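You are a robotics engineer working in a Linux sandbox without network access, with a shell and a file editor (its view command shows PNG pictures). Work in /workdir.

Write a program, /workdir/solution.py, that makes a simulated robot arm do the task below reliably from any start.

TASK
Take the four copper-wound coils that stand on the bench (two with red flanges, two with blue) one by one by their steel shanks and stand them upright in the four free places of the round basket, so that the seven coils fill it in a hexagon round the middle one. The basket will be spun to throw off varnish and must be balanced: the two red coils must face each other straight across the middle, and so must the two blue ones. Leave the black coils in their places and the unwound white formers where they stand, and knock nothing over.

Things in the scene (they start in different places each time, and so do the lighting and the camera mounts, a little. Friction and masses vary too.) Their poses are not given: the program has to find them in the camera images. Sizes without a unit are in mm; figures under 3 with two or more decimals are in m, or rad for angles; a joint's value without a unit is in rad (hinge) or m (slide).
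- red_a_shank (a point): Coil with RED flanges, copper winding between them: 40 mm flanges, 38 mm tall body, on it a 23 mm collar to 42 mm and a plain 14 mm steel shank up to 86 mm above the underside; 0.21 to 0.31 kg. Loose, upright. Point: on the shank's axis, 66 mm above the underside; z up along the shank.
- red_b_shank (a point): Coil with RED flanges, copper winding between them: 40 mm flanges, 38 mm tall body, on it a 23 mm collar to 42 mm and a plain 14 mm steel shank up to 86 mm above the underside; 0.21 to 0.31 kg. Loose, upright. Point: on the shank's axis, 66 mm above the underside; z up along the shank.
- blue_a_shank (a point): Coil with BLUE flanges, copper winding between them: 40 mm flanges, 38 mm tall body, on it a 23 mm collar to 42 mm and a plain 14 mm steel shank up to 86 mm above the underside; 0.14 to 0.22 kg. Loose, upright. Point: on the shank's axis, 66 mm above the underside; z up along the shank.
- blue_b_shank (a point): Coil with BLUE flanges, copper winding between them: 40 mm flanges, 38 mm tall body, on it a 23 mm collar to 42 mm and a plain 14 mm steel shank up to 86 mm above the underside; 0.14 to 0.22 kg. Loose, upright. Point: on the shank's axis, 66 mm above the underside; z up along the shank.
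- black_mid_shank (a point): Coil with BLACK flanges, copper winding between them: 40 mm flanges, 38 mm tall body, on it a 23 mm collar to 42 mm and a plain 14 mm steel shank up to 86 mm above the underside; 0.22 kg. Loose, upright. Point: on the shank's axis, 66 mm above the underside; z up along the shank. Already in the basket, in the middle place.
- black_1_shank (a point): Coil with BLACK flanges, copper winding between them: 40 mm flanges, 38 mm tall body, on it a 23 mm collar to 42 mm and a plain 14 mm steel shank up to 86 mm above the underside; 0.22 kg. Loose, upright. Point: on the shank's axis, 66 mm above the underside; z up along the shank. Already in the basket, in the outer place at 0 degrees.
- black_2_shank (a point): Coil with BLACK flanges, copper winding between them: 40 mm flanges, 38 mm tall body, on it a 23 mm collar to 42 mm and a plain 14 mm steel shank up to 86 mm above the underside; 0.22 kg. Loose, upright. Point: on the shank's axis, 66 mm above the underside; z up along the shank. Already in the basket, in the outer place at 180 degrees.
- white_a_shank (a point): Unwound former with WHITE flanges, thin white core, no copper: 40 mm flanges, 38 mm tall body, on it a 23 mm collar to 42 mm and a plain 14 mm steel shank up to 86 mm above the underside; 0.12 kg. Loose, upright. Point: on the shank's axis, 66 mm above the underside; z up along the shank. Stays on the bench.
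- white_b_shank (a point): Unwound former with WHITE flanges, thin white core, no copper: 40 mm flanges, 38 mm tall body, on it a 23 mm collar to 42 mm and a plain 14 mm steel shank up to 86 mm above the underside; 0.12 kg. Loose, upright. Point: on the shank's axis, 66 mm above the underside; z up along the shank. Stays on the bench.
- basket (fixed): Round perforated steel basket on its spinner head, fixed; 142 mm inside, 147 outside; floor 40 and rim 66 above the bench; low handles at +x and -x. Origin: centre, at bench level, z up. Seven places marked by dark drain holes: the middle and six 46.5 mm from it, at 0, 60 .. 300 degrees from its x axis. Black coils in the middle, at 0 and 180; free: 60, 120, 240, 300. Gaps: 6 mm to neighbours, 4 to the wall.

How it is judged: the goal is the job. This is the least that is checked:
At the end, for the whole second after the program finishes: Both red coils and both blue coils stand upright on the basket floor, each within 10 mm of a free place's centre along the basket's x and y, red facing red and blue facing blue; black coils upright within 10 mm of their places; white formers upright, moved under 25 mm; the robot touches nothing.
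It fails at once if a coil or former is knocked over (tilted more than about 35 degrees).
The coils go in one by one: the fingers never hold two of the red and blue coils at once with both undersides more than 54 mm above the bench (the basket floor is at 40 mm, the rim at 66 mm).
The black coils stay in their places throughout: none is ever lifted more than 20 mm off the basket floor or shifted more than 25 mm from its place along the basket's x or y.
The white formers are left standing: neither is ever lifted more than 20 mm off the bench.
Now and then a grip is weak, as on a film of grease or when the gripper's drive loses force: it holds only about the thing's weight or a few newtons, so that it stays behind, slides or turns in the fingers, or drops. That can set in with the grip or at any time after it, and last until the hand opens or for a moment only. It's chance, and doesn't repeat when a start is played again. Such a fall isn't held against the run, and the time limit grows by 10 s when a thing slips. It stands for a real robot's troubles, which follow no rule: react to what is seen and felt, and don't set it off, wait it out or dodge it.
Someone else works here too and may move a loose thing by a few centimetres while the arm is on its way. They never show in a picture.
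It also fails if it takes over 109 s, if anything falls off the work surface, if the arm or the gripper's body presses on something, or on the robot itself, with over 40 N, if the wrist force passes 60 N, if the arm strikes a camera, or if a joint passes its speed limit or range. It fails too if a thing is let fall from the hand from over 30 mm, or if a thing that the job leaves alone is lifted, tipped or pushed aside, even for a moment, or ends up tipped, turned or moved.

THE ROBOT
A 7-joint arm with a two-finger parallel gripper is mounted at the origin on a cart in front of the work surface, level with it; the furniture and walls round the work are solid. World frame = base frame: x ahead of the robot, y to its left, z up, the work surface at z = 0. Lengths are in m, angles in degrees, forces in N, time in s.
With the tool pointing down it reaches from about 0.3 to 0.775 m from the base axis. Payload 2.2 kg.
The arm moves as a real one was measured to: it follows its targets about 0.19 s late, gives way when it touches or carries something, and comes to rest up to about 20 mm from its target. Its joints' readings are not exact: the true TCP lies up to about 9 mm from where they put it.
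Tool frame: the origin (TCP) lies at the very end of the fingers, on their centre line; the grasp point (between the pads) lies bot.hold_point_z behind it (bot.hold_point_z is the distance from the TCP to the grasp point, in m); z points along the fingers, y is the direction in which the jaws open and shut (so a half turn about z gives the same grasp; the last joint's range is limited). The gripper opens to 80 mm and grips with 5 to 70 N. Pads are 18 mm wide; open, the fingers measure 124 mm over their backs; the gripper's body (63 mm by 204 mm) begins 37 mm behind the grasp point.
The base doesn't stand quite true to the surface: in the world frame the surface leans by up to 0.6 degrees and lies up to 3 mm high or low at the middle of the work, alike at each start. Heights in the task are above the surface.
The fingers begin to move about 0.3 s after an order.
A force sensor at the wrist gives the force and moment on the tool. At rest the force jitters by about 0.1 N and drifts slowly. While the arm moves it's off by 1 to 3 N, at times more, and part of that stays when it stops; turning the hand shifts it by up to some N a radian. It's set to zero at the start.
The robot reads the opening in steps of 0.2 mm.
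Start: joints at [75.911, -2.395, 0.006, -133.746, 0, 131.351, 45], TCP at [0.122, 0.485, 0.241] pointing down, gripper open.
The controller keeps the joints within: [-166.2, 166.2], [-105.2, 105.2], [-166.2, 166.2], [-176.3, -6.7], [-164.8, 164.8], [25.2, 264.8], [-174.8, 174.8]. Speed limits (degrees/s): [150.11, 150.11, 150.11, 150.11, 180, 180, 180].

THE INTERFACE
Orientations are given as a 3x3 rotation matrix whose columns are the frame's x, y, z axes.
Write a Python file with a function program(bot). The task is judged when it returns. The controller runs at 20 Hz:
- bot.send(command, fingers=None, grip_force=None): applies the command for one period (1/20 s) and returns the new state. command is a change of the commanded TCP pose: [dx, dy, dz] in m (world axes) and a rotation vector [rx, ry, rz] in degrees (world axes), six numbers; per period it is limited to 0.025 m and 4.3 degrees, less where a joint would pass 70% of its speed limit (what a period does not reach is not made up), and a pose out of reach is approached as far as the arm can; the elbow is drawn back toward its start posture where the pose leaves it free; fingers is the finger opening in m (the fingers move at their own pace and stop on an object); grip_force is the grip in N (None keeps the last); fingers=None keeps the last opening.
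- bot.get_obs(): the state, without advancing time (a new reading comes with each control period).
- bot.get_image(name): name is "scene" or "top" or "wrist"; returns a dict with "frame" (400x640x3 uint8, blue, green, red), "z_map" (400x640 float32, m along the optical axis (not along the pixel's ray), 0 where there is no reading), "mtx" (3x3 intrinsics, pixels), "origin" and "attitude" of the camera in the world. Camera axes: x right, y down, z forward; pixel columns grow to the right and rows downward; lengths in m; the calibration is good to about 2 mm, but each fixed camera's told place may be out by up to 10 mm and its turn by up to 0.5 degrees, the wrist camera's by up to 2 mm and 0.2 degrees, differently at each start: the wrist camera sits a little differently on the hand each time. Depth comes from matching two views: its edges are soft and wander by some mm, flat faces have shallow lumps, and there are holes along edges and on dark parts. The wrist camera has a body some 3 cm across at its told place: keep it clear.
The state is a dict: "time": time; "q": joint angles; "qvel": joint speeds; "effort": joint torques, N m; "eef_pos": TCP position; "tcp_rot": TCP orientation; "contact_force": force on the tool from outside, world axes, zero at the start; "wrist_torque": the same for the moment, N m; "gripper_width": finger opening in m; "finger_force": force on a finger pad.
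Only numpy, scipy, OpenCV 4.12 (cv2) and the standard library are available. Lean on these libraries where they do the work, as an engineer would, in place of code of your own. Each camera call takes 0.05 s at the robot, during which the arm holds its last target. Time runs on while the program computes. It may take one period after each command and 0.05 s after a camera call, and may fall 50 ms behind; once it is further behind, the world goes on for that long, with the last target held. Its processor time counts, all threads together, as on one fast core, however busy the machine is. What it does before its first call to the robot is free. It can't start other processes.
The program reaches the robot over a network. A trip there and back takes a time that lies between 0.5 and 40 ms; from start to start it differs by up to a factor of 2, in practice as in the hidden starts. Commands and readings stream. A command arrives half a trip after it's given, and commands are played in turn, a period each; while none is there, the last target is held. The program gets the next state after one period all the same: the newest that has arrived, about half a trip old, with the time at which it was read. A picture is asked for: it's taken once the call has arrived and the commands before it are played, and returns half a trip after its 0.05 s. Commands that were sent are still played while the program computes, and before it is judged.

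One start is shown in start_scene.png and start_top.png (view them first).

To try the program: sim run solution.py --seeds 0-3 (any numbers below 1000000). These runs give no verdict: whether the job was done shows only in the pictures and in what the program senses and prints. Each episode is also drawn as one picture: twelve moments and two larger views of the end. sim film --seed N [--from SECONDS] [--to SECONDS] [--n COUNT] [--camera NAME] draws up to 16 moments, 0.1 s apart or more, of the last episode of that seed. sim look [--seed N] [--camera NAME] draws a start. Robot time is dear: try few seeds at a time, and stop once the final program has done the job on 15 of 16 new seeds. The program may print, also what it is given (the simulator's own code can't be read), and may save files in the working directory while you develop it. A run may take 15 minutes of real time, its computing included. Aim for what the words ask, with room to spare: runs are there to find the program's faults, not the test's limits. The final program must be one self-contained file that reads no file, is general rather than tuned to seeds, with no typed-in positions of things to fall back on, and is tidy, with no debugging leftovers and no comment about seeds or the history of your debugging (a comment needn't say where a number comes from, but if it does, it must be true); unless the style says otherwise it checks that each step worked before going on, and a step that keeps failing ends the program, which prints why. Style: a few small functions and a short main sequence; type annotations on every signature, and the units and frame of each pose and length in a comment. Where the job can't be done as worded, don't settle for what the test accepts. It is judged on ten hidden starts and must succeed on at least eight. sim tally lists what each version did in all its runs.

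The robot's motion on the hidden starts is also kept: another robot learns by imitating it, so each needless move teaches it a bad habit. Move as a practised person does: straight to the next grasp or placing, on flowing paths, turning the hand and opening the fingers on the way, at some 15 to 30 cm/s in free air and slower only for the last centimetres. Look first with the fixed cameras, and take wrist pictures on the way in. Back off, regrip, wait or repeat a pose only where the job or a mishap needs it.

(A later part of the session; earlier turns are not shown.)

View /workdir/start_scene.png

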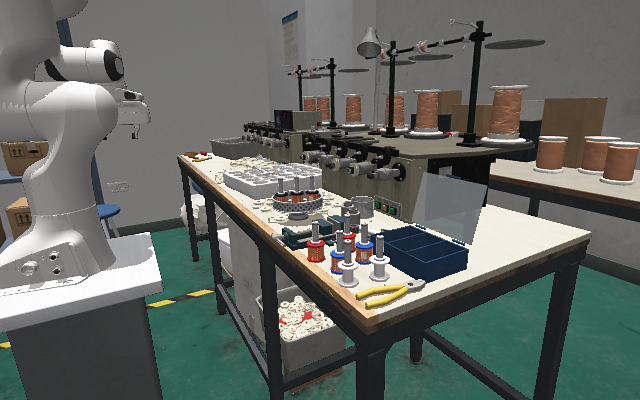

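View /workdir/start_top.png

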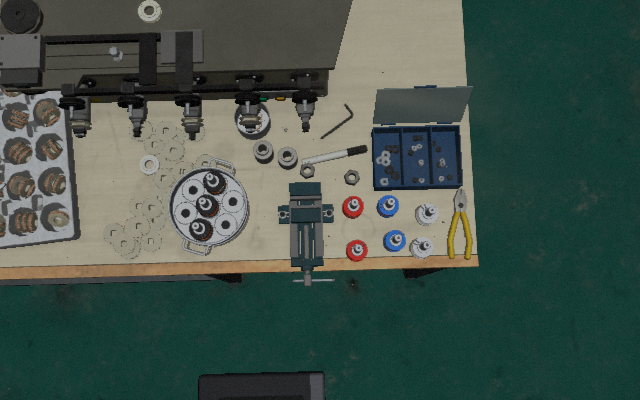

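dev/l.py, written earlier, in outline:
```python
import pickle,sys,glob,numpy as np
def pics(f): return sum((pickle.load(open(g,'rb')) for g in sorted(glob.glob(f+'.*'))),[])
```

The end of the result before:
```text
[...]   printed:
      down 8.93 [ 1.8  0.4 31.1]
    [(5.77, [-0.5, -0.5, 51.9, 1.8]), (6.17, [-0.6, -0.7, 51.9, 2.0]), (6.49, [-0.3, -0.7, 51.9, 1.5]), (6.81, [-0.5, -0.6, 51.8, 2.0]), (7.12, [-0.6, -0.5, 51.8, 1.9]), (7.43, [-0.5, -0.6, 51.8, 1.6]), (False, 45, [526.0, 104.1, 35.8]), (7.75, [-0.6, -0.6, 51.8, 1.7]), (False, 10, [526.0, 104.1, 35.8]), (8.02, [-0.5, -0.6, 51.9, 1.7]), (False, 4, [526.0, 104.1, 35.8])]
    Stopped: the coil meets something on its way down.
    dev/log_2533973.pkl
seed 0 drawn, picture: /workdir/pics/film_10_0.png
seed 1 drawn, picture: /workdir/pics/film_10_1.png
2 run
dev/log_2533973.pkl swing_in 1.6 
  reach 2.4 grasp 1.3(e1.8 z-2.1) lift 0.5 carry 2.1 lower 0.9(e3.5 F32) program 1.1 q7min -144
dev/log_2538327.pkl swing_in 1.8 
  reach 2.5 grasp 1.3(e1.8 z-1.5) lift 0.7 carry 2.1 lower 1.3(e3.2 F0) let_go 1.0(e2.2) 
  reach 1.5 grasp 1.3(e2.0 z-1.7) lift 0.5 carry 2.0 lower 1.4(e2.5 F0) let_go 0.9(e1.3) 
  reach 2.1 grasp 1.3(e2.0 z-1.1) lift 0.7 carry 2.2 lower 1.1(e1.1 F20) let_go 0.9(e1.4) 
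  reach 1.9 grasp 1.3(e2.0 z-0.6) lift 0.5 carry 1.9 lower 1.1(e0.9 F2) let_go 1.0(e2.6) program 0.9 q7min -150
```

```bash
cd /workdir; cat > dev/s.py <<'E'
import sys;sys.path[:0]=['dev','.']
from l import *
import cv2
I=[x for x in pics(sys.argv[1]) if float(sys.argv[2])<=x[3]['time']<=float(sys.argv[3])];I=I[::max(1,(len(I)+11)//12)];fr=[]
for n,k,im,o in I:
    f=im['frame'].copy();cv2.putText(f,'%.2f'%o['time'],(5,20),0,.7,(0,255,255),2);fr.append(f)
fr+=[fr[0]*0]*(-len(fr)%3)
cv2.imwrite('dev/a.png',np.vstack([np.hstack(fr[i:i+3]) for i in range(0,len(fr),3)]))
E
python3 dev/s.py dev/log_2533973.pkl 6.4 9;python3 dev/l.py dev/log_2533973.pkl 7.6 9.4 1; python3 dev/l.py dev/log_2538327.pkl 25 27.3 1
```

View /workdir/dev/a.png

```text
7.60 carry  [521.9  78.9 193.8] g-p [ 3.1 26.7 -0.3] tipz 142 F [-0.2  2.8 -3.1] w12.9 f45
7.65 carry  [521.4  84.4 194.2] g-p [ 3.5 21.2 -0.7] tipz 142 F [-0.4  1.6 -2.7] w12.9 f45
7.70 carry  [521.2  89.0 194.7] g-p [ 3.8 16.6 -1.1] tipz 142 F [-0.1  1.1 -2.8] w12.9 f45
7.75 carry  [521.1  93.0 195.3] g-p [ 3.9 12.6 -1.7] tipz 143 F [-0.3  0.7 -2.0] w12.9 f45
7.80 carry  [521.0  96.7 195.8] g-p [ 4.0  8.9 -2.2] tipz 143 F [-0.5  1.6 -1.7] w12.9 f45
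7.92 carry  [520.6 102.4 196.5] g-p [  4.2   3.2 -39.1] tipz 144 F [-0.5  1.7 -2.6] w12.9 f45
7.97 carry  [520.4 103.5 196.5] g-p [  4.3   2.1 -39.1] tipz 145 F [ 0.2  1.9 -2.3] w12.9 f45
8.02 carry  [520.7 103.9 195.7] g-p [  4.1   1.7 -38.4] tipz 145 F [-0.6  1.9 -1.3] w12.9 f45
8.07 carry  [521.6 104.1 193.7] g-p [  3.2   1.5 -36.3] tipz 144 F [-0.7  2.2 -1.9] w12.9 f45
8.18 lower  [524.4 104.8 183.5] g-p [  0.4   0.8 -98.9] tipz 137 F [ 0.4  1.6 -2.9] w12.9 f45
8.23 lower  [525.1 105.0 178.0] g-p [ -0.3   0.5 -93.4] tipz 132 F [-0.1  2.0 -3.5] w12.9 f45
8.28 lower  [525.6 105.4 172.4] g-p [ -0.8   0.2 -87.8] tipz 126 F [-0.7  2.0 -2.4] w12.9 f45
8.33 lower  [526.1 105.6 166.8] g-p [ -1.3  -0.0 -82.2] tipz 121 F [-0.4  1.3 -2.9] w12.9 f45
8.38 lower  [526.5 105.7 161.4] g-p [ -1.7  -0.2 -76.7] tipz 115 F [-0.1  1.4 -2.3] w12.9 f45
8.43 lower  [526.9 105.8 156.3] g-p [ -2.2  -0.3 -71.7] tipz 109 F [ 0.3  1.9 -3.1] w12.9 f45
8.48 lower  [527.4 105.8 151.8] g-p [ -2.6  -0.2 -67.2] tipz 104 F [ 0.4  1.9 -3.9] w12.9 f45
8.53 lower  [527.7 105.8 147.9] g-p [ -2.9  -0.2 -63.3] tipz 100 F [-0.3  1.5 -3.1] w12.9 f45
8.58 lower  [528.1 105.7 144.4] g-p [ -3.3  -0.2 -59.8] tipz 96 F [ 0.1  1.9 -3.3] w12.9 f45
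8.63 lower  [528.4 105.8 141.3] g-p [ -3.6  -0.3 -56.7] tipz 93 F [-0.1  1.8 -2.8] w12.9 f45
8.68 lower  [528.7 105.9 138.4] g-p [ -3.9  -0.3 -53.7] tipz 89 F [ 0.2  1.5 -3.3] w12.9 f45
8.73 lower  [528.9 106.1 135.4] g-p [ -4.1  -0.5 -50.8] tipz 86 F [ 0.6  1.3 -3.1] w12.9 f45
8.78 lower  [528.9 106.2 132.5] g-p [ -4.2  -0.6 -47.8] tipz 84 F [ 0.5  1.5 -3.0] w12.9 f45
8.83 lower  [528.7 106.2 129.2] g-p [ -4.0  -0.6 -44.6] tipz 81 F [ 0.4  1.2 -2.5] w12.9 f45
8.88 lower  [528.3 106.2 125.9] g-p [ -3.5  -0.6 -41.2] tipz 77 F [-0.0  1.1 -2.8] w12.9 f45
8.93 lower  [527.7 106.1 122.3] g-p [ -2.9  -0.5 -37.7] tipz 74 F [-0.5  1.6 -3.4] w12.9 f45
8.98 lower  [527.1 105.9 118.7] g-p [ -2.3  -0.3 -34.1] tipz 70 F [-8.1 -2.1 32.4] w12.9 f45
9.03 progra [528.4 105.7 118.8] g-p [ -3.7  -0.2 -34.2] tipz 67 F [-0.8  1.1  4.3] w12.9 f45
9.08 progra [528.7 105.8 118.7] g-p [ -3.9  -0.2 -34.1] tipz 67 F [-2.1  1.0  7.5] w12.9 f45
9.13 progra [528.9 105.8 118.7] g-p [ -4.1  -0.3 -34.0] tipz 67 F [-2.7  0.8 10.6] w12.9 f45
9.18 progra [529.0 105.9 118.5] g-p [ -4.3  -0.4 -33.9] tipz 67 F [-4.0  0.2 16.9] w12.9 f45
9.23 progra [529.3 106.0 118.5] g-p [ -4.6  -0.4 -33.9] tipz 67 F [-3.8  0.7 16.6] w12.9 f45
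9.28 progra [529.5 106.0 118.5] g-p [ -4.7  -0.5 -33.9] tipz 67 F [-3.9  0.7 17.2] w12.9 f45
9.33 progra [529.6 106.0 118.5] g-p [ -4.8  -0.5 -33.9] tipz 67 F [-4.4  0.5 18.7] w12.9 f45
9.38 progra [529.6 106.0 118.4] g-p [ -4.8  -0.5 -33.8] tipz 67 F [-5.0  0.4 19.7] w12.9 f45
25.03 carry  [498.5 -24.2 159.3] g-p [ 3.6  2.3 -0.4] tipz 106 F [-1.4 -1.1 -2.7] w12.9 f45
25.08 carry  [498.6 -23.3 159.4] g-p [ 3.4  1.5 -0.4] tipz 106 F [-1.7 -1.1 -2.8] w12.9 f45
25.20 carry  [499.1 -22.2 159.5] g-p [ 2.7  0.4 -0.3] tipz 106 F [-1.5 -1.4 -2.2] w12.9 f45
25.32 lower  [499.3 -22.1 159.6] g-p [  2.6   0.4 -67.8] tipz 107 F [-1.6 -1.4 -2.3] w12.9 f45
25.37 lower  [499.4 -22.1 159.6] g-p [  2.5   0.5 -67.9] tipz 107 F [-2.1 -1.4 -2.4] w12.9 f45
25.42 lower  [500.1 -22.2 159.4] g-p [  1.8   0.5 -67.7] tipz 107 F [-1.8 -1.0 -1.7] w12.9 f45
25.47 lower  [501.1 -22.1 158.2] g-p [  0.7   0.5 -66.4] tipz 106 F [-1.3 -1.2 -1.6] w12.9 f45
25.52 lower  [502.0 -22.0 155.8] g-p [ -0.1   0.4 -64.1] tipz 105 F [-1.1 -1.9 -2.1] w12.9 f45
25.57 lower  [502.5 -21.9 152.4] g-p [ -0.6   0.2 -60.7] tipz 103 F [-1.1 -1.7 -2.3] w12.9 f45
25.62 lower  [502.6 -21.7 148.2] g-p [ -0.7   0.1 -56.5] tipz 99 F [-1.2 -1.8 -2.1] w12.9 f45
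25.67 lower  [502.4 -21.6 143.6] g-p [ -0.5  -0.1 -51.8] tipz 95 F [-2.3 -1.2 -1.9] w12.9 f45
25.72 lower  [502.2 -21.5 138.8] g-p [ -0.4  -0.1 -47.1] tipz 91 F [-2.6 -0.8 -2.5] w12.9 f45
25.77 lower  [502.2 -21.5 134.1] g-p [ -0.3  -0.1 -42.4] tipz 86 F [-1.5 -1.0 -1.5] w12.9 f45
25.82 lower  [502.3 -21.6 129.6] g-p [ -0.4  -0.0 -37.9] tipz 81 F [-2.2 -1.6 -2.5] w12.9 f45
25.87 lower  [502.5 -21.7 125.4] g-p [ -0.6   0.1 -33.7] tipz 77 F [-1.4 -1.6 -2.4] w12.9 f45
25.92 lower  [502.8 -21.9 121.5] g-p [ -0.9   0.2 -29.8] tipz 72 F [-1.5 -1.3 -2.7] w12.9 f45
25.97 lower  [502.9 -22.0 117.7] g-p [ -1.1   0.4 -26.0] tipz 69 F [-1.9 -1.4 -1.8] w12.9 f45
26.02 lower  [503.0 -22.0 114.1] g-p [ -1.2   0.4 -22.4] tipz 65 F [-1.9 -1.7 -2.1] w12.9 f45
26.07 lower  [503.1 -22.0 110.6] g-p [ -1.2   0.4 -18.9] tipz 61 F [-1.9 -1.9 -1.6] w12.9 f45
26.12 lower  [503.0 -21.9 107.2] g-p [ -1.1   0.3 -15.5] tipz 58 F [-1.2 -2.0 -2.1] w12.9 f45
26.17 lower  [502.8 -21.8 103.9] g-p [ -1.0   0.1 -12.2] tipz 54 F [-1.5 -1.5 -2.9] w12.9 f45
26.22 lower  [502.6 -21.6 100.8] g-p [-0.7 -0.0 -9.1] tipz 51 F [-2.1 -1.0 -3.0] w12.9 f45
26.27 lower  [502.4 -21.5  98.2] g-p [-0.5 -0.1 -6.4] tipz 48 F [-1.8 -1.3 -2.8] w12.9 f45
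26.32 lower  [502.2 -21.5  96.0] g-p [-0.3 -0.2 -4.2] tipz 45 F [-1.6 -1.6 -2.9] w12.9 f45
26.37 let_go [502.0 -21.5  94.4] g-p [-0.2 -0.1 -2.6] tipz 43 F [-9.4 -3.3 20.4] w12.9 f45
26.42 let_go [502.5 -21.8  94.5] g-p [-0.6  0.2 -2.8] tipz 41 F [-1.6 -1.6 -1.7] w12.9 f45
26.47 let_go [502.5 -22.0  94.5] g-p [-0.6  0.3 -2.8] tipz 42 F [-1.7 -1.3 -1.1] w12.9 f45
26.52 let_go [502.6 -22.0  94.5] g-p [-0.7  0.3 -2.8] tipz 42 F [-2.2 -1.2 -0.4] w12.9 f45
26.57 let_go [502.6 -22.0  94.5] g-p [-0.7  0.3 -2.7] tipz 42 F [-2.3 -1.7  0.9] w12.9 f45
26.62 let_go [502.6 -21.9  94.5] g-p [-0.8  0.3 -2.8] tipz 42 F [-2.4 -1.5  1.1] w12.9 f45
26.67 let_go [502.6 -22.0  94.5] g-p [-0.8  0.3 -2.7] tipz 42 F [-1.7 -1.4  0.0] w14.7 f0
26.72 let_go [502.7 -22.0  94.4] g-p [-0.8  0.4 -2.7] tipz 41 F [-1.7 -1.4  0.1] w18.5 f0
26.77 let_go [502.8 -22.0  94.5] g-p [-0.9  0.3 53.0] tipz 94 F [-1.6 -1.6 -0.0] w20.8 f0
26.82 let_go [502.8 -22.0  94.5] g-p [-1.0  0.3 53.0] tipz 95 F [-1.6 -1.5 -0.0] w21.6 f0
26.87 let_go [502.7 -21.9  94.8] g-p [-0.8  0.3 52.7] tipz 94 F [-2.1 -1.4 -0.5] w21.8 f0
26.92 let_go [502.2 -21.8  95.7] g-p [-0.3  0.2 51.8] tipz 95 F [-1.7 -1.1 -0.6] w22.0 f0
26.97 let_go [501.8 -21.9  97.4] g-p [ 0.0  0.2 50.1] tipz 96 F [-2.2 -1.5 -0.3] w22.0 f0
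27.02 let_go [502.0 -22.0 100.1] g-p [-0.2  0.3 47.4] tipz 97 F [-1.8 -2.0 -0.2] w22.0 f0
27.07 let_go [502.6 -22.0 103.6] g-p [-0.8  0.4 43.9] tipz 100 F [-1.0 -1.4 -0.6] w22.0 f0
27.12 let_go [503.2 -22.1 108.2] g-p [-1.3  0.4 39.3] tipz 104 F [-0.9 -0.8 -1.2] w22.0 f0
27.17 let_go [503.2 -22.1 113.6] g-p [-1.4  0.4 33.9] tipz 108 F [-1.9 -1.9 -0.3] w22.0 f0
27.22 let_go [502.9 -22.0 119.7] g-p [-1.0  0.4 27.8] tipz 114 F [-1.8 -1.6 -0.4] w22.0 f0
27.27 let_go [502.3 -21.9 126.2] g-p [-0.4  0.3 21.3] tipz 120 F [-1.2 -1.4 -0.2] w22.0 f0
```

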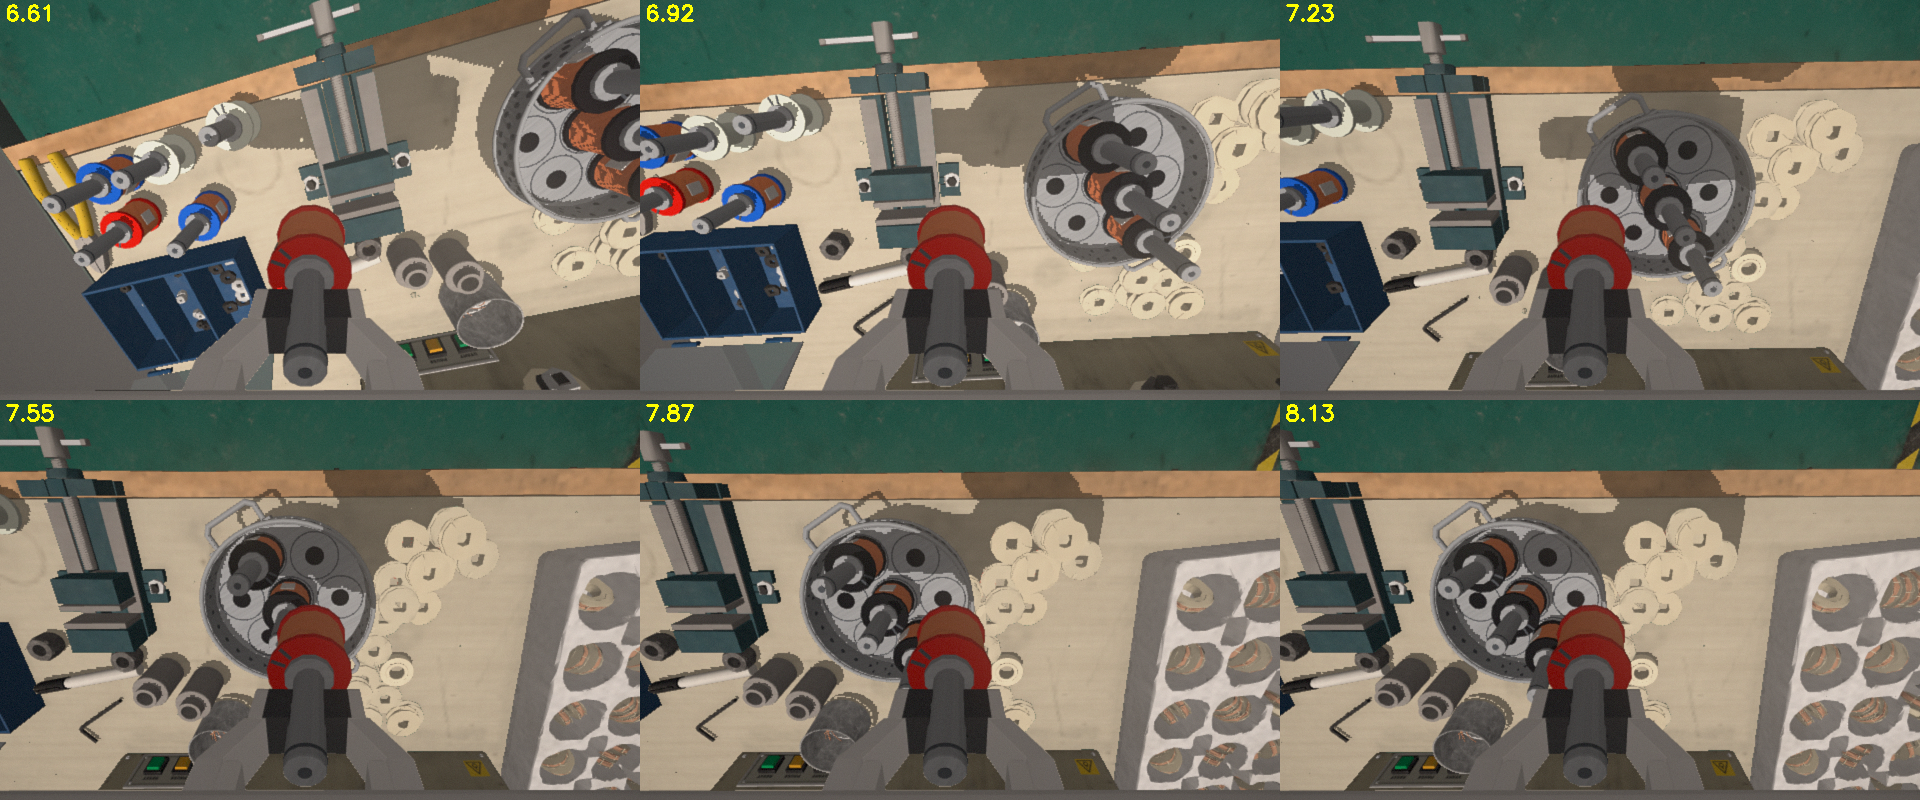

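```bash
cd /workdir; cat > dev/t1.py <<'E'
import sys;sys.path[:0]=['dev','.']
from l import *
import cv2,solution as S
I=pics(sys.argv[1]);v=S.View(I[0][2]);b=S.find_basket(v);print(b)
im,o=I[1][2:];R=o['tcp_rot'];mount=R.T@(im['origin']-o['eef_pos']),R.T@im['attitude']
pl=[];w=cv2.warpPerspective
def wp(*a,**k): r=w(*a,**k);pl.append(r);return r
cv2.warpPerspective=wp
for n,k,im,o in I[2:]:
    if o['eef_pos'][1]<-.12:continue
    v=S.View(im,mount);h=S.find_holes(v,b.centre);print(o['time'],v.plane*1000,(h*1000).round(1).tolist())
print([b.place(a)*1000 for a in S.FREE_PLACES])
cv2.imwrite('dev/a.png',np.hstack(pl[-6:]))
E
python3 dev/t1.py dev/log_2533973.pkl
```

View /workdir/dev/a.png

```text
Basket(centre=array([0.5, 0.1, 0.0]), heading=np.float64(30.82995417618364), taken=[0, 180])
3.0417 [  8.8 -14.9  -5.4] [[533.5, 86.4, 39.7], [493.9, 61.9, 39.8], [576.0, 18.1, 41.1], [536.3, -6.4, 41.1]]
6.925 [  9.3 -18.6  -6.0] [[575.8, 14.5, 40.7]]
7.2333 [ 11.8 -17.7  -6.4] [[496.3, 59.3, 40.1], [578.1, 15.0, 41.9], [535.9, 83.7, 40.2], [538.2, -9.0, 41.8]]
7.55 [ 13.1 -16.6  -6.1] [[498.6, 60.0, 41.2], [538.1, 84.3, 41.3]]
7.8667 [ 14.8 -16.2  -6.5] [[499.5, 60.3, 41.6], [541.5, -8.2, 43.4]]
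8.1333 [ 13.7 -16.4  -5.9] [[499.5, 60.4, 41.6], [541.7, -8.1, 43.3], [539.5, 84.8, 41.8]]
[array([526.0, 104.1,  35.8]), array([486.0,  80.3,  35.8]), array([527.3,  11.1,  35.8]), array([567.2,  34.9,  35.8])]
```

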